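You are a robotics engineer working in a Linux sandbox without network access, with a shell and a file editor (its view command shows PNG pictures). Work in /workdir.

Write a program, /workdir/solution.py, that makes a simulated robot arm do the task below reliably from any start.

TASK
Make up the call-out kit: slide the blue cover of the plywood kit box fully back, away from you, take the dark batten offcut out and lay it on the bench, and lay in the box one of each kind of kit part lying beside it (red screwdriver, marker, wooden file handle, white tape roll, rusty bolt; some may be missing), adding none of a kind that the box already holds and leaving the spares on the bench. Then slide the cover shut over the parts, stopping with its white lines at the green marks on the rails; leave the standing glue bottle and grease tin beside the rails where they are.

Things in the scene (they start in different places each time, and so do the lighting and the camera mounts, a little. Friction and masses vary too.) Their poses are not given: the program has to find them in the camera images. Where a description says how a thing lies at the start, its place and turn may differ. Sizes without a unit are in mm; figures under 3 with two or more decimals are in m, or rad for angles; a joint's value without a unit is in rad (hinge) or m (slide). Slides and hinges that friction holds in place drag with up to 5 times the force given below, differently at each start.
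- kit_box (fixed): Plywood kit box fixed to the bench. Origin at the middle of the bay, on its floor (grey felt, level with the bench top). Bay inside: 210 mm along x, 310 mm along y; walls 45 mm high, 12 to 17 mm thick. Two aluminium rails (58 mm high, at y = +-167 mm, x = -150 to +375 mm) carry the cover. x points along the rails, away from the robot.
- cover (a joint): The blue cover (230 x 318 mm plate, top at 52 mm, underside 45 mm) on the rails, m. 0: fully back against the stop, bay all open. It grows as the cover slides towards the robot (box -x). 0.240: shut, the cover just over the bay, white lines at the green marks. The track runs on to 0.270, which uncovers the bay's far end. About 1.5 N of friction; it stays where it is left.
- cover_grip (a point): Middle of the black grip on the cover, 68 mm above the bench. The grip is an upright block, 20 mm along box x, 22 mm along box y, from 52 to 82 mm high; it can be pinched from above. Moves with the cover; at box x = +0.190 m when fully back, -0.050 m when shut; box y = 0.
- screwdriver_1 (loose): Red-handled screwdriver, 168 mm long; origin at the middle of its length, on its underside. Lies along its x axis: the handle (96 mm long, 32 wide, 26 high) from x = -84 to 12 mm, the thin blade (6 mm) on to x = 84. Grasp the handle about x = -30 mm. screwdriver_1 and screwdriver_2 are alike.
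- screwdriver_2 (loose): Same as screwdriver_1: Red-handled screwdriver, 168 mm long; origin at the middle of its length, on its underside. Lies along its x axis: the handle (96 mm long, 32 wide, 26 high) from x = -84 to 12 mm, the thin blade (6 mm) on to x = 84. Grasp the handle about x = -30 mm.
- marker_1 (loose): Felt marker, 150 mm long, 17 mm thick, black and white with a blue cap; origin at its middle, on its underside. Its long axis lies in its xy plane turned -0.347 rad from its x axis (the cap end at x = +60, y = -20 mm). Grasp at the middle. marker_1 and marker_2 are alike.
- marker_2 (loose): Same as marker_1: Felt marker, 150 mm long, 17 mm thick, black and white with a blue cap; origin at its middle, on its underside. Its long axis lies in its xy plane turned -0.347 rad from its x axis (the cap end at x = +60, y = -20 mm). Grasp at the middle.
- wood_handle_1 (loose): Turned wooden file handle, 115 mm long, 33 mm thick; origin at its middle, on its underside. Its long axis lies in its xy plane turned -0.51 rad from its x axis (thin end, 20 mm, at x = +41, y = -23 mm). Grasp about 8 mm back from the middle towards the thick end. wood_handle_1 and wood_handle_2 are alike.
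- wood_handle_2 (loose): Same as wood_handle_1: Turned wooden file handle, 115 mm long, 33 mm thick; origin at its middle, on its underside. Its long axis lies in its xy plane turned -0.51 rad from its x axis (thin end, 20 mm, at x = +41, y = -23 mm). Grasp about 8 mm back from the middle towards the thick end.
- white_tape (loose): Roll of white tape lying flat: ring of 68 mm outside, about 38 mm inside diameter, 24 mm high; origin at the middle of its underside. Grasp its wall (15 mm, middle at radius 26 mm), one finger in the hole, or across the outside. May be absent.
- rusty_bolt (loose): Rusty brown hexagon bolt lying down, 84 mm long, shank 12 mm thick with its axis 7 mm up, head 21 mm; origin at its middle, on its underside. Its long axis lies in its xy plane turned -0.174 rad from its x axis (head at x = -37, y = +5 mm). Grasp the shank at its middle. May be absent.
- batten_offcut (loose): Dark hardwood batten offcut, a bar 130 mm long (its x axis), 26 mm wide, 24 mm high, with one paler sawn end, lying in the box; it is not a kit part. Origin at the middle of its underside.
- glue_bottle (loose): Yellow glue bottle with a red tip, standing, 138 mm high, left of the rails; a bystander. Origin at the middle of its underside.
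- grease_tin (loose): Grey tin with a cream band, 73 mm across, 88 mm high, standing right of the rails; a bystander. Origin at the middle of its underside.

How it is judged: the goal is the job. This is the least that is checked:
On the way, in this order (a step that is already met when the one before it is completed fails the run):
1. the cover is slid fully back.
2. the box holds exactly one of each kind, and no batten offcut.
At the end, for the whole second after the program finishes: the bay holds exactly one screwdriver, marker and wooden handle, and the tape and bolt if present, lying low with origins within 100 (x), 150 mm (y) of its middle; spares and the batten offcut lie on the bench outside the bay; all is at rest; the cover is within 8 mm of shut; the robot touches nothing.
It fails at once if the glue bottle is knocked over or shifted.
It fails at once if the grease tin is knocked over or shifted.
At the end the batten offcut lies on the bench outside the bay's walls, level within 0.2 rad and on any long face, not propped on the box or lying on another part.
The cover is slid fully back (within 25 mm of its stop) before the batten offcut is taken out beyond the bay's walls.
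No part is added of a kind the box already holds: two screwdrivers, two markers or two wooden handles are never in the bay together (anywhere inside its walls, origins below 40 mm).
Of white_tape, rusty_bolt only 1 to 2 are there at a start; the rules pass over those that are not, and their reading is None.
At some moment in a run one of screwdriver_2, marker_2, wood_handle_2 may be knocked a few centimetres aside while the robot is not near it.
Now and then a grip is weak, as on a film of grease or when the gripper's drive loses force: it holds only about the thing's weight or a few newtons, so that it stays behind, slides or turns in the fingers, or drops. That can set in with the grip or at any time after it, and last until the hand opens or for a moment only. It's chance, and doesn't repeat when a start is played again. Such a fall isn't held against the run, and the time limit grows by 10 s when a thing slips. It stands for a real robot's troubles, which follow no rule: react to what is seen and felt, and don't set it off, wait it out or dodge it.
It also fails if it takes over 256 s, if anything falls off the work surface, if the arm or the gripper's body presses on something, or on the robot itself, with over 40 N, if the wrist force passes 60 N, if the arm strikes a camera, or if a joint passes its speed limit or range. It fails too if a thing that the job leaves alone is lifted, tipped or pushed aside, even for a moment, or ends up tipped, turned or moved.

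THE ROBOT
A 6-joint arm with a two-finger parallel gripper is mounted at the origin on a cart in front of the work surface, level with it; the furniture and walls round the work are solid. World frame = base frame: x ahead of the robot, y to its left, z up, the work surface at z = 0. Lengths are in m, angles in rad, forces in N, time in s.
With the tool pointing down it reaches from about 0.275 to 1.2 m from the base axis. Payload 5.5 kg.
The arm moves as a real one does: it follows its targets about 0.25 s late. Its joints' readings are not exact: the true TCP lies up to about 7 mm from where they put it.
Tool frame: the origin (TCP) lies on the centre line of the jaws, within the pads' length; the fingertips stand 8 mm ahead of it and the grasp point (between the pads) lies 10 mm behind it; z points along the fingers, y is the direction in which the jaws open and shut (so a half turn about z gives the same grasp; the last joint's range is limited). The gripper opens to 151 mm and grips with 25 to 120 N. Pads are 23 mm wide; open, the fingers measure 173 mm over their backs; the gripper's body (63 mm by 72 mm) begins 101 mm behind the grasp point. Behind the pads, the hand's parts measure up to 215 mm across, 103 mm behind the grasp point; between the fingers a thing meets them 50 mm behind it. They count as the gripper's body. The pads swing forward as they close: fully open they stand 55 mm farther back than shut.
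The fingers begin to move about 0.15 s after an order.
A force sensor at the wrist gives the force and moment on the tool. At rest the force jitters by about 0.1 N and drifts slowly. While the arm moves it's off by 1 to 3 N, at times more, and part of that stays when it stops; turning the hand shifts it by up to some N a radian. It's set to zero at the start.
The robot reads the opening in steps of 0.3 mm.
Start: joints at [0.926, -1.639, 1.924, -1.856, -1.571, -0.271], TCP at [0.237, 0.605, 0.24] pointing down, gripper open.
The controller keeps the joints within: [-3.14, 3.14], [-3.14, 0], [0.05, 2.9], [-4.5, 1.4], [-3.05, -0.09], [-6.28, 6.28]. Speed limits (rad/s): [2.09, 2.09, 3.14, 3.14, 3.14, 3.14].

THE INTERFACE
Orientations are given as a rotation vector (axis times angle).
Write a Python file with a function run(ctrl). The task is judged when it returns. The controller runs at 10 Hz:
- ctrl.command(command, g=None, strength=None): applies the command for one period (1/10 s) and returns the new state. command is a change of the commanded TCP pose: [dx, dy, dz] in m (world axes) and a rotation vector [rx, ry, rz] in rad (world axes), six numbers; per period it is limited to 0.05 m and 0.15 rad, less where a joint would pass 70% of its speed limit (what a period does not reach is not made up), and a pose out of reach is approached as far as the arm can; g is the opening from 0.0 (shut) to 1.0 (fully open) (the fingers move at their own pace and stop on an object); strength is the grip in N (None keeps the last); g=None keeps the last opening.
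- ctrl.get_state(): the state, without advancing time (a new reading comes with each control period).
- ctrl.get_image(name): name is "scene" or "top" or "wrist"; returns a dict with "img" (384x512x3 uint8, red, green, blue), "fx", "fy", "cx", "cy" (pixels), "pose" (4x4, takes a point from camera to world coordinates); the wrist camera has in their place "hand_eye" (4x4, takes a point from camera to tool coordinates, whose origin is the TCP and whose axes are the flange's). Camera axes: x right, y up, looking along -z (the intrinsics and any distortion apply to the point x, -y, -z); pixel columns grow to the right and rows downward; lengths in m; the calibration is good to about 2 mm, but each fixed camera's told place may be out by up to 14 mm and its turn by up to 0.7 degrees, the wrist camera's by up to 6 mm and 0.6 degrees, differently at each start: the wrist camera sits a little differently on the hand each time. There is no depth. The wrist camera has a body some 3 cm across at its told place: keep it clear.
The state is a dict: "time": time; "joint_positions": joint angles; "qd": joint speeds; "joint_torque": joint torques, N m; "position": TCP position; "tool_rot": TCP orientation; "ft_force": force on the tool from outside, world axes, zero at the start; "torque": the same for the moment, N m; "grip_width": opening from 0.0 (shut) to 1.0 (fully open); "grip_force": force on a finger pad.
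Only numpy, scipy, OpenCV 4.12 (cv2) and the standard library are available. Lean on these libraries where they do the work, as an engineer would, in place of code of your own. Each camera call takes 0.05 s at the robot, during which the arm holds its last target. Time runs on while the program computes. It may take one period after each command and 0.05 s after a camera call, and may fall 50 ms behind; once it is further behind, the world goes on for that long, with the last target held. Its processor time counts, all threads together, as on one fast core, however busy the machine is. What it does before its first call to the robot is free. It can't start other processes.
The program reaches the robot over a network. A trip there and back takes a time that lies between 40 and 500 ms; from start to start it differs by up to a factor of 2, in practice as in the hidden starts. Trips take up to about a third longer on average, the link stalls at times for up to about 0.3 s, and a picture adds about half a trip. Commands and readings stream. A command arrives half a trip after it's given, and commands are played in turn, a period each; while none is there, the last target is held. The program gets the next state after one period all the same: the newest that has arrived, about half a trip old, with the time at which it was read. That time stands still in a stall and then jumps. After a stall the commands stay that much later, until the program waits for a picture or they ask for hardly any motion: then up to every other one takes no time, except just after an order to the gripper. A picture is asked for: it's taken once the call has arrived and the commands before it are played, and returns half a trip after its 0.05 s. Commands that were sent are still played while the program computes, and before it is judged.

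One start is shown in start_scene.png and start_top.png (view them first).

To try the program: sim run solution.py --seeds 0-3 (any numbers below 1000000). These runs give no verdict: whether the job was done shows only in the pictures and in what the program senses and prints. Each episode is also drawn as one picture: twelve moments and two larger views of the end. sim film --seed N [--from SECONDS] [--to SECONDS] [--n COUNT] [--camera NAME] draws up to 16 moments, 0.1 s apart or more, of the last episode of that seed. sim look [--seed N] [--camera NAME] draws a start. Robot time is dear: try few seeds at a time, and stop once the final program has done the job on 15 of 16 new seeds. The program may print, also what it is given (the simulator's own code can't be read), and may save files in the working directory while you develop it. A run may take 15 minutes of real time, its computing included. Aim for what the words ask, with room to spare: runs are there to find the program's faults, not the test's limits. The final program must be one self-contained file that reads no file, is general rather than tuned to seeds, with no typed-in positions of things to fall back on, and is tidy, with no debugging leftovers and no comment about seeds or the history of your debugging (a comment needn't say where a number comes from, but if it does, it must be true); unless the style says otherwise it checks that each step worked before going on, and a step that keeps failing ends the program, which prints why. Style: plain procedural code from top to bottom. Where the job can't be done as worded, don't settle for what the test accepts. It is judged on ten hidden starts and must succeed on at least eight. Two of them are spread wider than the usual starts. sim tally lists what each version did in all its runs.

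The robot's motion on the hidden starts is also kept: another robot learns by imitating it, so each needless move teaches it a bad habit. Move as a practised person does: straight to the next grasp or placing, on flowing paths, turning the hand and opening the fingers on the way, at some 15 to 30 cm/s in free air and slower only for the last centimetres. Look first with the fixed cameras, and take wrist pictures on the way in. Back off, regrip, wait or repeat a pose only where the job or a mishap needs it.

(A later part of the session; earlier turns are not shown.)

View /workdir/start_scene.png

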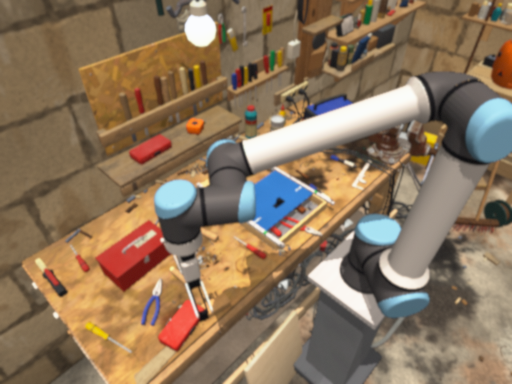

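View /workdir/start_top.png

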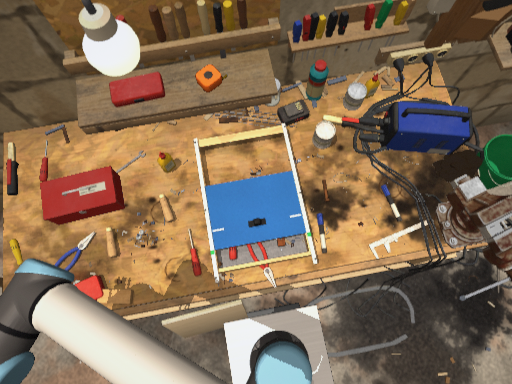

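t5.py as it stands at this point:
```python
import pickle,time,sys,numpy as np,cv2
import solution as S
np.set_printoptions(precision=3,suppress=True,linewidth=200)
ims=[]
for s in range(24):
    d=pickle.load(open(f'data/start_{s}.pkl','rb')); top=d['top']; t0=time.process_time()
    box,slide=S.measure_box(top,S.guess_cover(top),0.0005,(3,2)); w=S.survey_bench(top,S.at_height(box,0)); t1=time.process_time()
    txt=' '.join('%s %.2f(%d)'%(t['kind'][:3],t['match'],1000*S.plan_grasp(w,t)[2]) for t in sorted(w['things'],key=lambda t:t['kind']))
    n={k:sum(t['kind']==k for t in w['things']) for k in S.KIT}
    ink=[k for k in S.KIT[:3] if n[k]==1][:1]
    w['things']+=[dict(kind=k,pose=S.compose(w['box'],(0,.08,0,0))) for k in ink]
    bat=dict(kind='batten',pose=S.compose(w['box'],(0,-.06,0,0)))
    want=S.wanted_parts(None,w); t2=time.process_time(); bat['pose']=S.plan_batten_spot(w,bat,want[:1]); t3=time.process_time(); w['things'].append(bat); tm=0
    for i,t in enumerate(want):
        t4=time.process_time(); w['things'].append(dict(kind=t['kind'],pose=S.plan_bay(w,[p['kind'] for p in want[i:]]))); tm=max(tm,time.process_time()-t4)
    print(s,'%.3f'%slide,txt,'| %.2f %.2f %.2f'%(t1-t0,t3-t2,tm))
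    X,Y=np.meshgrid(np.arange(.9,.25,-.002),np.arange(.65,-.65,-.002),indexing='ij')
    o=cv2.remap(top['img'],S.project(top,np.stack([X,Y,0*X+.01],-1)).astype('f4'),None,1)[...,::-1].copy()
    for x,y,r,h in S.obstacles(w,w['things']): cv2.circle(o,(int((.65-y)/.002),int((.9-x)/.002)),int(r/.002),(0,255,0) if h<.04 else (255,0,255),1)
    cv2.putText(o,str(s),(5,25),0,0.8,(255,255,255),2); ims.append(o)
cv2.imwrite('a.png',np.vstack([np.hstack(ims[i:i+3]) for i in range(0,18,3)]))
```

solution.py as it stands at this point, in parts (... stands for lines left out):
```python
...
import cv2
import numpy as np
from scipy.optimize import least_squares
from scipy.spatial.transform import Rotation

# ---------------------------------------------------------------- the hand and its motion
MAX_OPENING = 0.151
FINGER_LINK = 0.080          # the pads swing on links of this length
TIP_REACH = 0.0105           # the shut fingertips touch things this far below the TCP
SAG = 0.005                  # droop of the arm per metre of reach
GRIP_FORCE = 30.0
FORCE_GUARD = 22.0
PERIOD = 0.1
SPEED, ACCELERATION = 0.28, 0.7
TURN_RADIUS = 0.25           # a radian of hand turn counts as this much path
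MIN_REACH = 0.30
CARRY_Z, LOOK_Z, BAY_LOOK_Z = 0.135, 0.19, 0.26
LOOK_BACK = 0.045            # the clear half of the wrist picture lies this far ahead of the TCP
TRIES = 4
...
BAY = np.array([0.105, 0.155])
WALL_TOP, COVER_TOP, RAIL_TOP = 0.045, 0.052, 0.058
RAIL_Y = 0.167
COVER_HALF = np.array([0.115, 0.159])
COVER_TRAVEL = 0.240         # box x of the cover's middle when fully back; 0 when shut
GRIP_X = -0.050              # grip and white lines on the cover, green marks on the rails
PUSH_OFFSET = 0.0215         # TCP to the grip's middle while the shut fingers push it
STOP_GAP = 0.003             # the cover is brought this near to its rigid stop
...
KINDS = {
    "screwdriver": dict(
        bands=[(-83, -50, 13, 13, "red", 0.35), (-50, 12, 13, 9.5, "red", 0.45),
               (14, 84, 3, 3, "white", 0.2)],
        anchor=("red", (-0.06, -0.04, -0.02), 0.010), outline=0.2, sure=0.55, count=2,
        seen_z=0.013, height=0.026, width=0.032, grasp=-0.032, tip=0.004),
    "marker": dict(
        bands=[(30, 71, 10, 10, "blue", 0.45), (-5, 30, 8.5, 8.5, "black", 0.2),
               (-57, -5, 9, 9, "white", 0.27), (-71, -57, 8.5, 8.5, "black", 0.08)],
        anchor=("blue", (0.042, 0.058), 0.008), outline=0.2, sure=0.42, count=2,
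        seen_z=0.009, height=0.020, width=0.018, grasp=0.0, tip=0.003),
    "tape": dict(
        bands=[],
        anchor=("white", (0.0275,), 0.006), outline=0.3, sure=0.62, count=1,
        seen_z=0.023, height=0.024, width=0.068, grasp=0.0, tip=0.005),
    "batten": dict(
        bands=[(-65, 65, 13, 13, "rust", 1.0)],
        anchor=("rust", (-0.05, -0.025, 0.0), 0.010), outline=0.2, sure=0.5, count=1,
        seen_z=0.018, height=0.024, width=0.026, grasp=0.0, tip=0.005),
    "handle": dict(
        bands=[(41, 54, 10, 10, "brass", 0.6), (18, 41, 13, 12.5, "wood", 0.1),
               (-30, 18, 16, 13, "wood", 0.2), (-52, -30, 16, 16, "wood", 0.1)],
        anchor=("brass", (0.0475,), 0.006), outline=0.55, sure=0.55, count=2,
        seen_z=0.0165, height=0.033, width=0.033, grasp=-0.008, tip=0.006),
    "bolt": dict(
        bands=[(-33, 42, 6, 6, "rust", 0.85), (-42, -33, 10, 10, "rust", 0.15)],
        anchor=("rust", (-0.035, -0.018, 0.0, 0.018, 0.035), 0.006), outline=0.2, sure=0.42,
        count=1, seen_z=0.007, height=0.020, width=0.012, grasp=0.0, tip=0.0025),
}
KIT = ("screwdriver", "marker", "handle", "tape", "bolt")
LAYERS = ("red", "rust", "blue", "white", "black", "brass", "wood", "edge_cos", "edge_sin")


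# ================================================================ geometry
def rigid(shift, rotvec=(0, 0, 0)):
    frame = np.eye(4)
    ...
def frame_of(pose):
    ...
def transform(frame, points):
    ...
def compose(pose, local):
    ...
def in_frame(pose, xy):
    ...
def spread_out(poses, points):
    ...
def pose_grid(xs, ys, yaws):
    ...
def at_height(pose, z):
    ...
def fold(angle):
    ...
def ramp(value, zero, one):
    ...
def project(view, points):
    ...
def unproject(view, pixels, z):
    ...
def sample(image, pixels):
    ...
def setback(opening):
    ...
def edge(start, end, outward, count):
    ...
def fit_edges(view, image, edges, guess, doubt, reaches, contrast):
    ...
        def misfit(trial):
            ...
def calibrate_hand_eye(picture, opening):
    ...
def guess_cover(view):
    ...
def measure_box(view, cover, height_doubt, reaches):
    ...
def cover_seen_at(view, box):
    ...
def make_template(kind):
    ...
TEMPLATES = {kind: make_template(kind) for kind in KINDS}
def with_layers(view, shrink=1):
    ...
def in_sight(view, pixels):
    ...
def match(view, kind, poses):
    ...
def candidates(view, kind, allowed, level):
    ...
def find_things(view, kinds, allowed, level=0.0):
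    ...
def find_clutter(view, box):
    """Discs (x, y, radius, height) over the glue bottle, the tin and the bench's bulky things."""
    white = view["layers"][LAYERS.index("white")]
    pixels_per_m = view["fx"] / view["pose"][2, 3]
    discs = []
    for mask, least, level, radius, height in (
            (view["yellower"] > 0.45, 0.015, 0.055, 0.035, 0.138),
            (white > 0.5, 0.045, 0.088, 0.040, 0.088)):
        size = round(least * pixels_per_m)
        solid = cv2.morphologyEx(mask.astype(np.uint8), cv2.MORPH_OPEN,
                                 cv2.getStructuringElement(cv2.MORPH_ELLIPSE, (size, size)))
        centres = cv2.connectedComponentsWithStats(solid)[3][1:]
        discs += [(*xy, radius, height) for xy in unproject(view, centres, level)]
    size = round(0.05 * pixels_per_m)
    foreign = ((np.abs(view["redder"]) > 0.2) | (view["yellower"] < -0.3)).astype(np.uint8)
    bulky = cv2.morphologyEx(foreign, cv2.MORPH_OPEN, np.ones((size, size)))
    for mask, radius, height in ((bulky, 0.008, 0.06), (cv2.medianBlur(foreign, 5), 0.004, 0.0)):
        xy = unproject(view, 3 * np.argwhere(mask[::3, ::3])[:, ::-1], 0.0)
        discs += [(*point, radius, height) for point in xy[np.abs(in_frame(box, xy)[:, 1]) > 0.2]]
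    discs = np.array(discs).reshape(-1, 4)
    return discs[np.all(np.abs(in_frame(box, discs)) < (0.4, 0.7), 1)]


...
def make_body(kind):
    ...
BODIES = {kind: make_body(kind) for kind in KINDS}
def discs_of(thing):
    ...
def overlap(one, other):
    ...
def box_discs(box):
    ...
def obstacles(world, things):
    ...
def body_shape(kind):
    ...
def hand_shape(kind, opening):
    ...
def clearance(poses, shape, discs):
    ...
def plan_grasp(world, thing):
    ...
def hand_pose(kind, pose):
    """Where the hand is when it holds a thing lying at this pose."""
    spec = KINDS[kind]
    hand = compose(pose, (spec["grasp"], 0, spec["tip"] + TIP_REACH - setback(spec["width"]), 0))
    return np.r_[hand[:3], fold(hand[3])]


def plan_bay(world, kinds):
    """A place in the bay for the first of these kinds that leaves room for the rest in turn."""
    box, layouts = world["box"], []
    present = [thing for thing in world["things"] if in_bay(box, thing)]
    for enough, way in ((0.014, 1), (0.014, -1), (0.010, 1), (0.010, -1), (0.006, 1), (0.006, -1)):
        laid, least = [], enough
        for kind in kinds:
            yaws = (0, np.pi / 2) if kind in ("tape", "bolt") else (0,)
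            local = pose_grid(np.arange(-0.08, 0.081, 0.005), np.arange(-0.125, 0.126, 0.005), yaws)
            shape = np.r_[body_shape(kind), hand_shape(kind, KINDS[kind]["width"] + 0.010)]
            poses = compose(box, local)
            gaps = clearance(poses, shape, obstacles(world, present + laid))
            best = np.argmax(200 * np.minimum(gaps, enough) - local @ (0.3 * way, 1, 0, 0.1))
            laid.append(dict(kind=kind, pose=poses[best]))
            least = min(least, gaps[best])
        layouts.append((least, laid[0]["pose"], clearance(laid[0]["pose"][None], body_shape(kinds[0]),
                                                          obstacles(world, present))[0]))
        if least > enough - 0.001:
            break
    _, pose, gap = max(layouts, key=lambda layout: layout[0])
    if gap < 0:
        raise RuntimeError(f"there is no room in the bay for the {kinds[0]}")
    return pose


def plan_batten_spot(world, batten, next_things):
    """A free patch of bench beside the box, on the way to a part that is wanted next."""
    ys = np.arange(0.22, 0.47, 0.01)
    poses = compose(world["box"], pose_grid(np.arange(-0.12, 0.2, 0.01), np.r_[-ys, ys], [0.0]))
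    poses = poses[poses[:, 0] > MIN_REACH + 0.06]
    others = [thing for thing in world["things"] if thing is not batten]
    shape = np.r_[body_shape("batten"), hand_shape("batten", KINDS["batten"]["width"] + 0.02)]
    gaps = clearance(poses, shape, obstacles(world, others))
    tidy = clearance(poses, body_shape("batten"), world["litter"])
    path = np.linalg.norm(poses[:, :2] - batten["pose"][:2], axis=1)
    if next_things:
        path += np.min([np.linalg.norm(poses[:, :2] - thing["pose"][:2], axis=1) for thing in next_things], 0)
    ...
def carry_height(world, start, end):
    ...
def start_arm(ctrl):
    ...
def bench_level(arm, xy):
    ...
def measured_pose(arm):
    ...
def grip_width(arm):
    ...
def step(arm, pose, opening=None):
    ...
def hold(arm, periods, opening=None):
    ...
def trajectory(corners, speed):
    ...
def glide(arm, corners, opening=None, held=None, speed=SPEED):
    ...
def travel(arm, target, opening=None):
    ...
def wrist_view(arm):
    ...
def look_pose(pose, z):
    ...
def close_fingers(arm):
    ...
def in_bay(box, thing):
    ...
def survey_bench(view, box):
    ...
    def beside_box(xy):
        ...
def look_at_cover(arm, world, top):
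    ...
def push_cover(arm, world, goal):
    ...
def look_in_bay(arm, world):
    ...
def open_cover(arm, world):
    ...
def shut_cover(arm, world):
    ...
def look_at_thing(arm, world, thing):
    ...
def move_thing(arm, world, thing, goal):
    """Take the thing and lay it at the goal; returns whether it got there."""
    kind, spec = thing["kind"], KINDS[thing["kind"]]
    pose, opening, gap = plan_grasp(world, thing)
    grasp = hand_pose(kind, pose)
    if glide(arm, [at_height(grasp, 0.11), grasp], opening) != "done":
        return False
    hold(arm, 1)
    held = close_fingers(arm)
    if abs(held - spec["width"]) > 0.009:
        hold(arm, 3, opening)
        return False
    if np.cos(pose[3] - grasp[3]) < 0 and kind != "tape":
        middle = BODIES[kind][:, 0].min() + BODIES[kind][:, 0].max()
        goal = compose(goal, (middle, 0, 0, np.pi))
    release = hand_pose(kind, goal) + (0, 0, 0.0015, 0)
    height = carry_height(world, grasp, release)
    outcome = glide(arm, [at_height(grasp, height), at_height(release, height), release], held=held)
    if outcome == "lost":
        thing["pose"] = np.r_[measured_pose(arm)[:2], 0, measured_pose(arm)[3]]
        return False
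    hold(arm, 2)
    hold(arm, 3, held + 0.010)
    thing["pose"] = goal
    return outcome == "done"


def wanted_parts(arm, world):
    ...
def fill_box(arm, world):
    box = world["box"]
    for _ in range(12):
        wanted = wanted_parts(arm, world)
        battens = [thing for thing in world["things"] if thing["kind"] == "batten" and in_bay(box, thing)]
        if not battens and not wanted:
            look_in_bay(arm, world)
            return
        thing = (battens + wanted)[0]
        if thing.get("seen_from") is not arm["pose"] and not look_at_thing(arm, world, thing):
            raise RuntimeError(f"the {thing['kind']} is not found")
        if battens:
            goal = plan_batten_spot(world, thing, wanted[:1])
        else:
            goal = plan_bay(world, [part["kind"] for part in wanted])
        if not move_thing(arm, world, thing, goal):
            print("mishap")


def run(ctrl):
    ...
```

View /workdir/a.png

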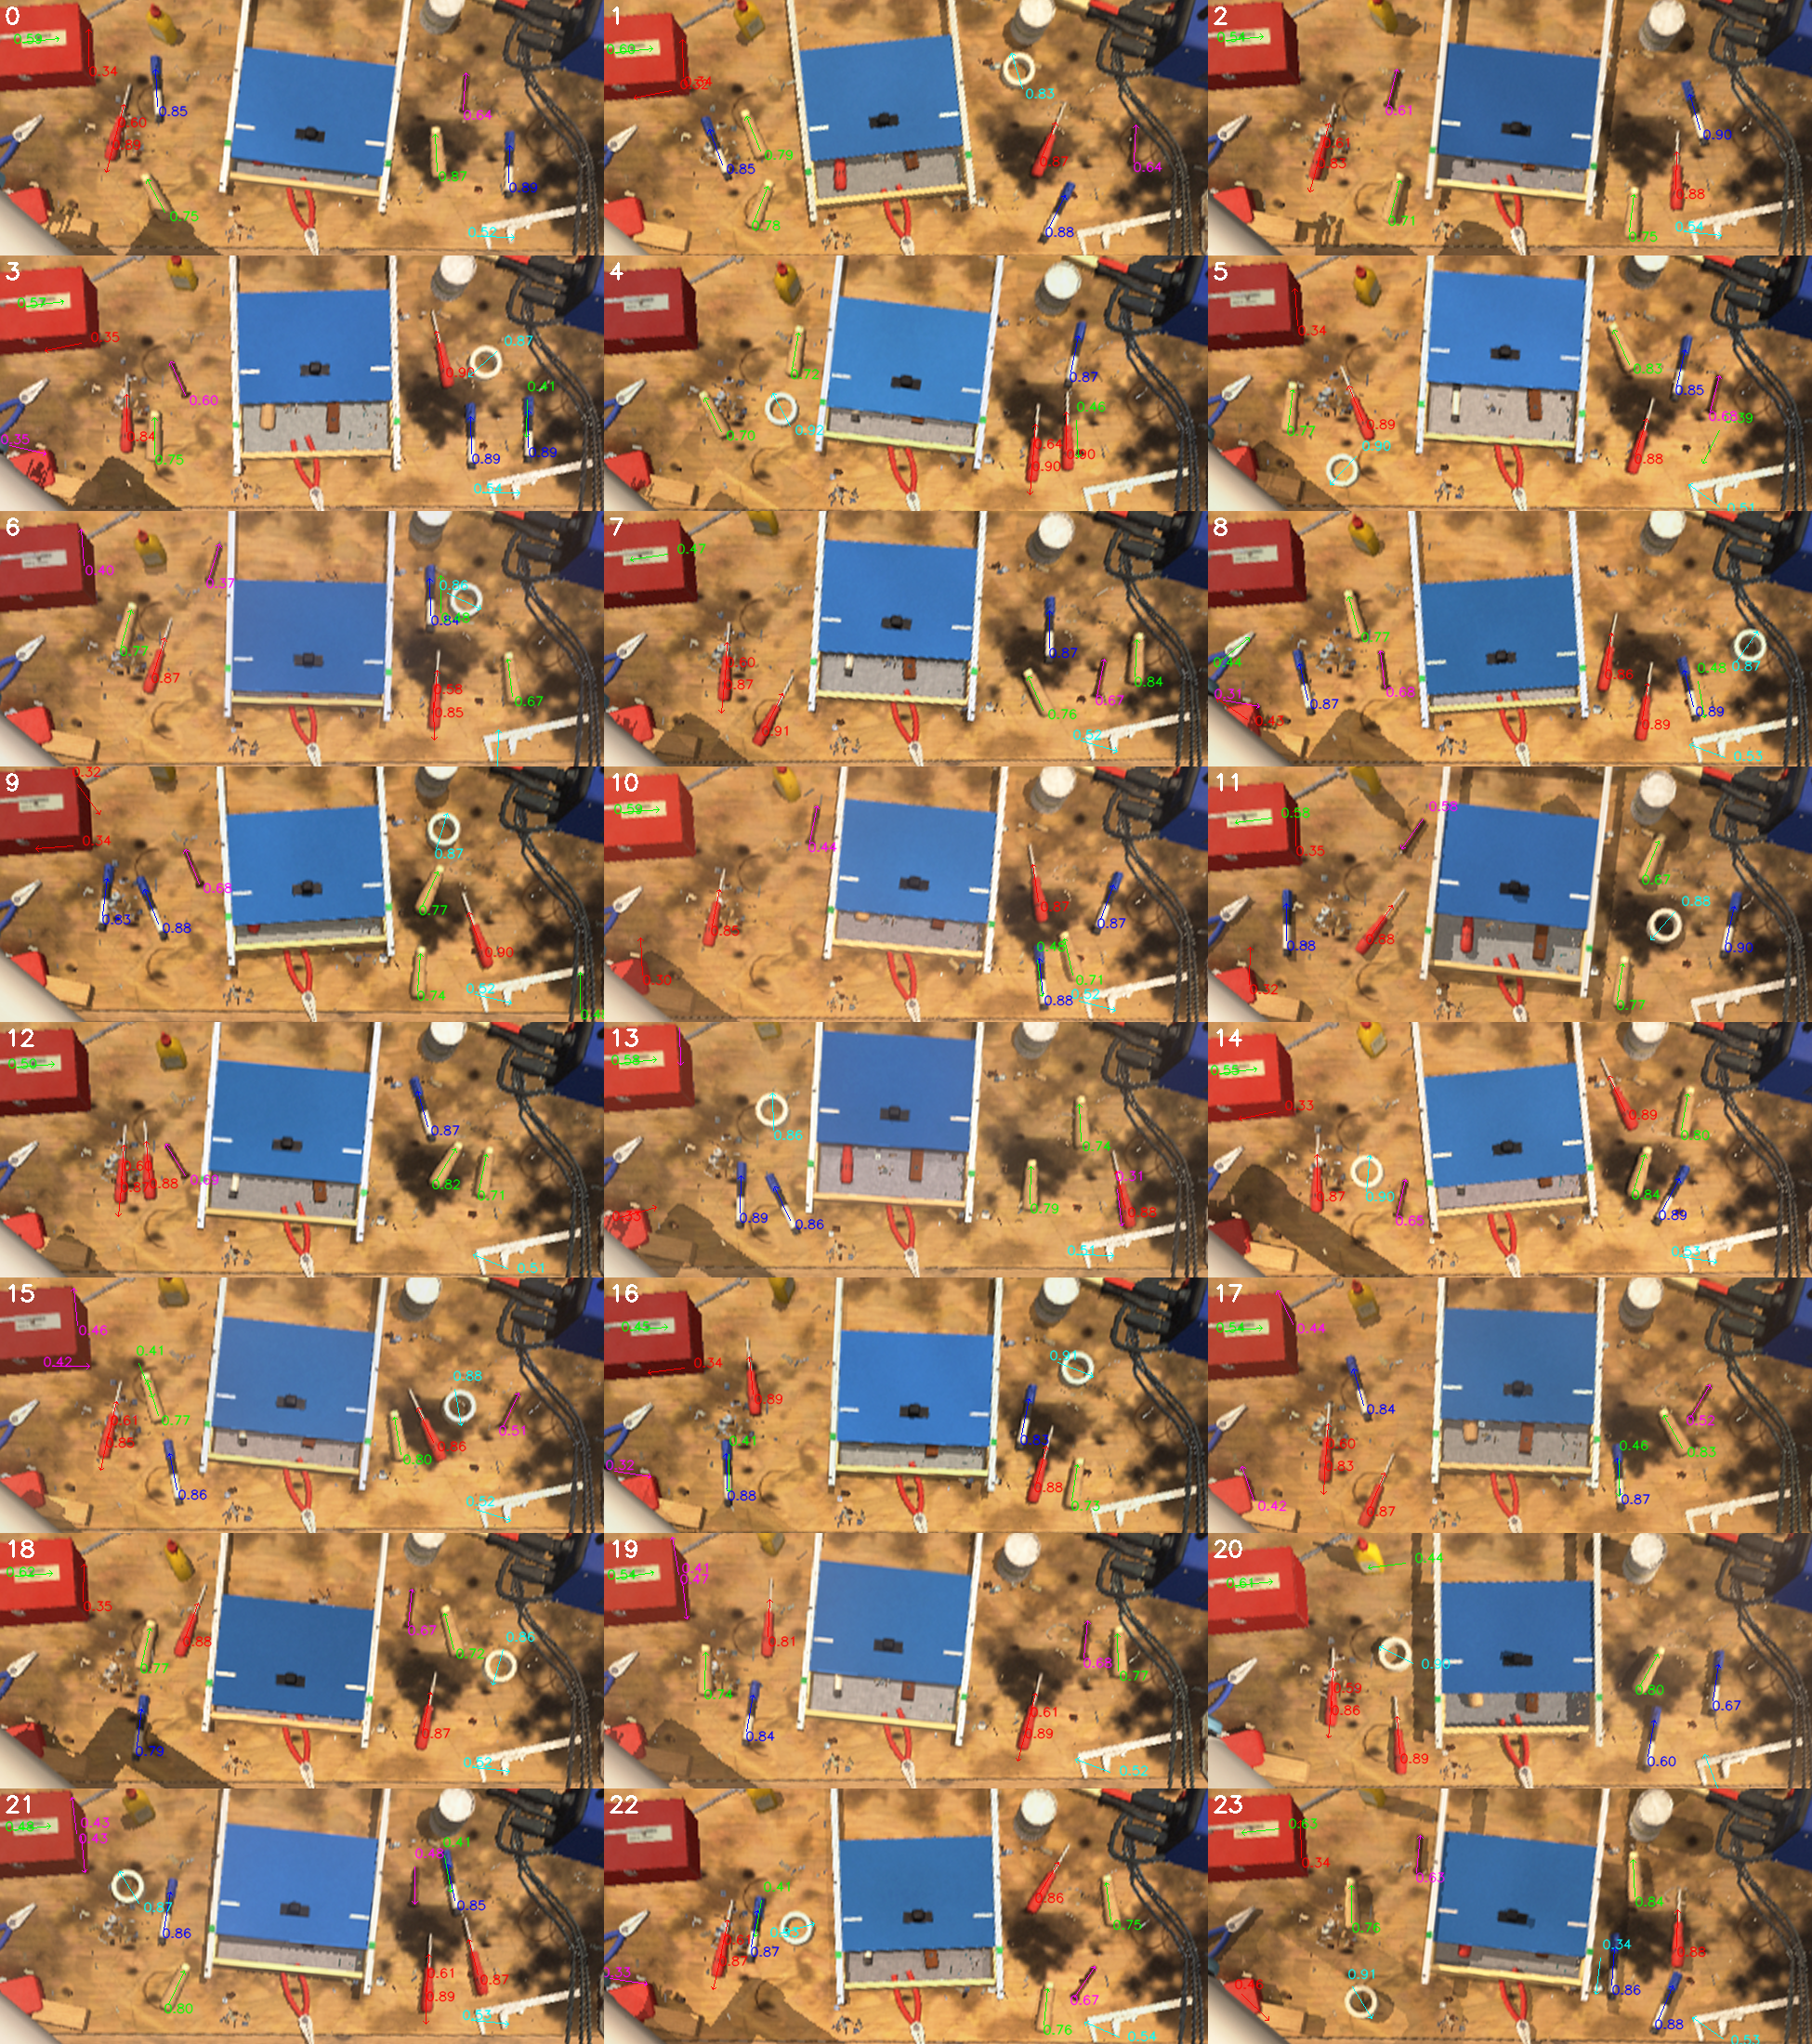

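```bash
cd /workdir; cat > ed.py <<'E'
import re
def replace_def(name,new,path='solution.py'):
    s=open(path).read()
    m=re.search(r'^def %s\(.*?(?=\n\n\n|\Z)'%name,s,re.S|re.M); assert m,name
    open(path,'w').write(s[:m.start()]+new.strip('\n')+('\n' if m.end()==len(s) else '')+s[m.end():])
def sub(a,b,path='solution.py',n=1):
    s=open(path).read(); assert s.count(a)>=1 and (n==0 or s.count(a)==n),(a,s.count(a)); open(path,'w').write(s.replace(a,b))
E
python3 - <<'E'
from ed import *
sub('KIT = ("screwdriver", "marker", "handle", "tape", "bolt")','KIT = ("tape", "bolt", "screwdriver", "handle", "marker")     # in the order of packing')
replace_def('plan_bay','''
def plan_bay(world, kinds):
    """A place in the bay for each of these kinds, laid in turn, with the widest gaps found."""
    box = world["box"]
    fixed = obstacles(world, [thing for thing in world["things"] if in_bay(box, thing)])
    options = {}
    for kind in kinds:
        yaws = (0, np.pi / 2) if kind in ("tape", "bolt") else (0,)
        local = pose_grid(np.arange(-0.06, 0.061, 0.01), np.arange(-0.12, 0.121, 0.004), yaws)
        shape = np.r_[body_shape(kind), hand_shape(kind, KINDS[kind]["width"] + 2 * RELEASE_GAP)]
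        gaps = clearance(compose(box, local), shape, fixed)
        keep = gaps >= min(0.003, gaps.max())
        options[kind] = local[keep], shape, gaps[keep]
    layouts = []
    for enough in (0.016, 0.012, 0.009, 0.006):
        for sweep in ((-0.3, 1, 0, 0.1), (0.3, 1, 0, 0.1)):
            laid, least = [], enough
            for kind, (local, shape, gaps) in options.items():
                poses = compose(box, local)
                if laid:
                    gaps = np.minimum(gaps, clearance(poses, shape, np.concatenate([*map(discs_of, laid)])))
                best = np.argmax(200 * np.minimum(gaps, enough) - local @ sweep)
                laid.append(dict(kind=kind, pose=poses[best]))
                least = min(least, gaps[best])
            layouts.append((least, laid))
        least, laid = max(layouts, key=lambda layout: layout[0])
        if least > enough - 0.003:
            break
    if least < -0.003:
        raise RuntimeError("there is no room left in the bay")
    return {thing["kind"]: thing["pose"] for thing in laid}
''')
sub('GRIP_FORCE = 30.0\n','GRIP_FORCE = 30.0\nRELEASE_GAP = 0.004          # each pad draws back this far to let go\n')
sub('hold(arm, 3, held + 0.010)','hold(arm, 3, held + 2 * RELEASE_GAP)')
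sub('goal = plan_bay(world, [part["kind"] for part in wanted])','goal = plan_bay(world, [part["kind"] for part in wanted])[thing["kind"]]')
sub("S.KIT[:3]","S.KIT[2:]",'t5.py')
sub("""    for i,t in enumerate(want):
        t4=time.process_time(); w['things'].append(dict(kind=t['kind'],pose=S.plan_bay(w,[p['kind'] for p in want[i:]]))); tm=max(tm,time.process_time()-t4)""",
"""    t4=time.process_time(); L=S.plan_bay(w,[p['kind'] for p in want]); tm=time.process_time()-t4; txt+=' | '
    for k,p in L.items():
        txt+=' %d'%(1000*S.clearance(p[None],np.r_[S.body_shape(k),S.hand_shape(k,S.KINDS[k]['width']+.008)],S.obstacles(w,w['things']))[0]); w['things'].append(dict(kind=k,pose=p))""",'t5.py')
E
OMP_NUM_THREADS=1 OPENBLAS_NUM_THREADS=1 python3 t5.py && cp a.png c.png
```

View /workdir/c.png

```text
0 0.037 bol 0.77(69) han 0.86(47) han 0.74(70) mar 0.87(70) mar 0.84(22) scr 0.89(55) |  18 17 19 | 1.46 0.04 0.06
Traceback (most recent call last):
  File "/workdir/t5.py", line 14, in <module>
    t4=time.process_time(); L=S.plan_bay(w,[p['kind'] for p in want]); tm=time.process_time()-t4; txt+=' | '
                              ~~~~~~~~~~^^^^^^^^^^^^^^^^^^^^^^^^^^^^^
  File "/workdir/solution.py", line 539, in plan_bay
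    raise RuntimeError("there is no room left in the bay")
RuntimeError: there is no room left in the bay
```

```text
The path /workdir/c.png does not exist. Please provide a valid path.
```

```bash
cd /workdir; python3 - <<'E'
from ed import *
sub("""        discs += [(*point, radius, height) for point in xy[np.abs(in_frame(box, xy)[:, 1]) > 0.2]]
    discs = np.array(discs).reshape(-1, 4)
    return discs[np.all(np.abs(in_frame(box, discs)) < (0.4, 0.7), 1)]""","""        discs += [(*point, radius, height) for point in xy]
    discs = np.array(discs).reshape(-1, 4)
    x, y = np.abs(in_frame(box, discs)).T
    return discs[(x < 0.4) & (y > RAIL_Y + 0.03) & (y < 0.7)]""")
E
OMP_NUM_THREADS=1 OPENBLAS_NUM_THREADS=1 python3 t5.py && cp a.png c.png
```

View /workdir/c.png

```text
0 0.037 bol 0.77(69) han 0.86(47) han 0.74(70) mar 0.87(70) mar 0.84(22) scr 0.89(55) |  18 17 19 | 1.00 0.03 0.03
1 0.088 bol 0.76(70) han 0.77(36) han 0.77(47) mar 0.85(51) mar 0.83(38) scr 0.88(39) tap 0.84(33) |  14 12 14 11 | 0.67 0.03 0.07
2 0.060 bol 0.72(51) han 0.74(36) han 0.71(19) mar 0.89(24) scr 0.89(40) scr 0.84(70) |  18 14 18 | 0.61 0.03 0.04
3 0.110 bol 0.72(50) han 0.75(7) mar 0.88(70) mar 0.88(70) scr 0.90(13) scr 0.85(9) tap 0.87(15) |  14 14 14 13 | 0.63 0.03 0.07
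4 0.057 han 0.71(8) han 0.66(68) mar 0.86(49) scr 0.90(19) scr 0.90(19) tap 0.94(16) |  14 14 10 | 0.87 0.03 0.05
5 0.112 bol 0.76(44) han 0.82(27) han 0.75(70) mar 0.83(45) scr 0.89(55) scr 0.88(67) tap 0.93(50) |  14 14 13 10 | 0.72 0.04 0.11
6 0.021 bol 0.46(-4) han 0.77(36) han 0.67(70) mar 0.83(9) scr 0.87(30) scr 0.85(47) tap 0.86(15) |  14 14 14 10 | 0.94 0.03 0.07
7 0.089 bol 0.76(27) han 0.84(22) han 0.76(44) mar 0.87(70) scr 0.91(52) scr 0.88(70) |  18 15 17 | 0.71 0.03 0.04
8 0.032 bol 0.79(36) han 0.76(61) han 0.63(26) mar 0.87(54) mar 0.86(64) scr 0.90(56) scr 0.87(4) tap 0.87(70) |  14 14 13 14 15 | 0.86 0.03 0.10
9 0.048 bol 0.79(21) han 0.76(31) han 0.74(22) mar 0.87(60) mar 0.81(41) scr 0.91(70) tap 0.88(53) |  14 12 14 11 | 0.64 0.03 0.07
10 0.068 bol 0.57(-9) han 0.70(15) han 0.62(70) mar 0.85(70) mar 0.85(18) scr 0.88(38) scr 0.85(70) |  18 15 18 19 | 0.60 0.03 0.06
11 0.103 bol 0.71(9) han 0.74(19) han 0.65(40) mar 0.89(70) mar 0.87(70) scr 0.88(62) tap 0.89(58) |  14 12 14 10 | 0.58 0.03 0.07
12 0.085 bol 0.79(19) han 0.82(26) han 0.71(26) mar 0.86(61) scr 0.89(5) scr 0.87(9) |  18 15 18 | 0.64 0.03 0.04
13 0.112 han 0.79(70) han 0.74(53) mar 0.86(30) mar 0.83(9) scr 0.87(70) tap 0.86(16) |  14 13 9 | 0.55 0.03 0.04
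14 0.055 bol 0.75(16) han 0.84(31) han 0.79(62) mar 0.87(29) scr 0.89(31) scr 0.86(41) tap 0.90(17) |  14 14 14 10 | 0.62 0.03 0.07
15 0.062 bol 0.65(51) han 0.80(9) han 0.76(38) mar 0.81(14) scr 0.86(15) scr 0.85(58) tap 0.89(21) |  14 14 14 10 | 0.63 0.03 0.07
16 0.057 han 0.70(24) mar 0.88(70) mar 0.85(20) scr 0.90(59) scr 0.89(21) tap 0.91(37) |  14 13 13 | 0.92 0.03 0.04
17 0.098 bol 0.65(48) han 0.80(6) mar 0.83(5) mar 0.78(36) scr 0.86(60) scr 0.82(70) |  18 16 17 | 0.69 0.03 0.04
18 0.022 bol 0.77(17) han 0.73(18) han 0.71(42) mar 0.79(70) scr 0.86(64) scr 0.86(5) tap 0.86(24) |  14 14 14 10 | 0.63 0.03 0.08
19 0.088 bol 0.76(25) han 0.75(24) han 0.73(58) mar 0.77(57) scr 0.89(70) scr 0.80(29) |  18 14 18 | 0.96 0.03 0.05
20 0.079 han 0.80(38) han 0.55(70) mar 0.66(70) mar 0.60(68) scr 0.89(27) scr 0.86(70) tap 0.90(14) |  18 16 17 15 | 0.60 0.03 0.05
21 0.057 bol 0.62(37) han 0.80(36) mar 0.85(37) mar 0.84(29) scr 0.89(60) scr 0.87(57) tap 0.87(22) |  14 14 14 12 | 0.71 0.04 0.08
22 0.074 bol 0.77(40) han 0.77(23) han 0.74(70) mar 0.85(23) scr 0.87(46) scr 0.87(13) tap 0.94(15) |  14 14 14 9 | 1.09 0.04 0.10
23 0.054 bol 0.74(1) han 0.83(23) han 0.75(66) mar 0.85(6) mar 0.84(63) scr 0.89(51) tap 0.90(65) |  14 12 14 11 | 0.66 0.05 0.10
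```

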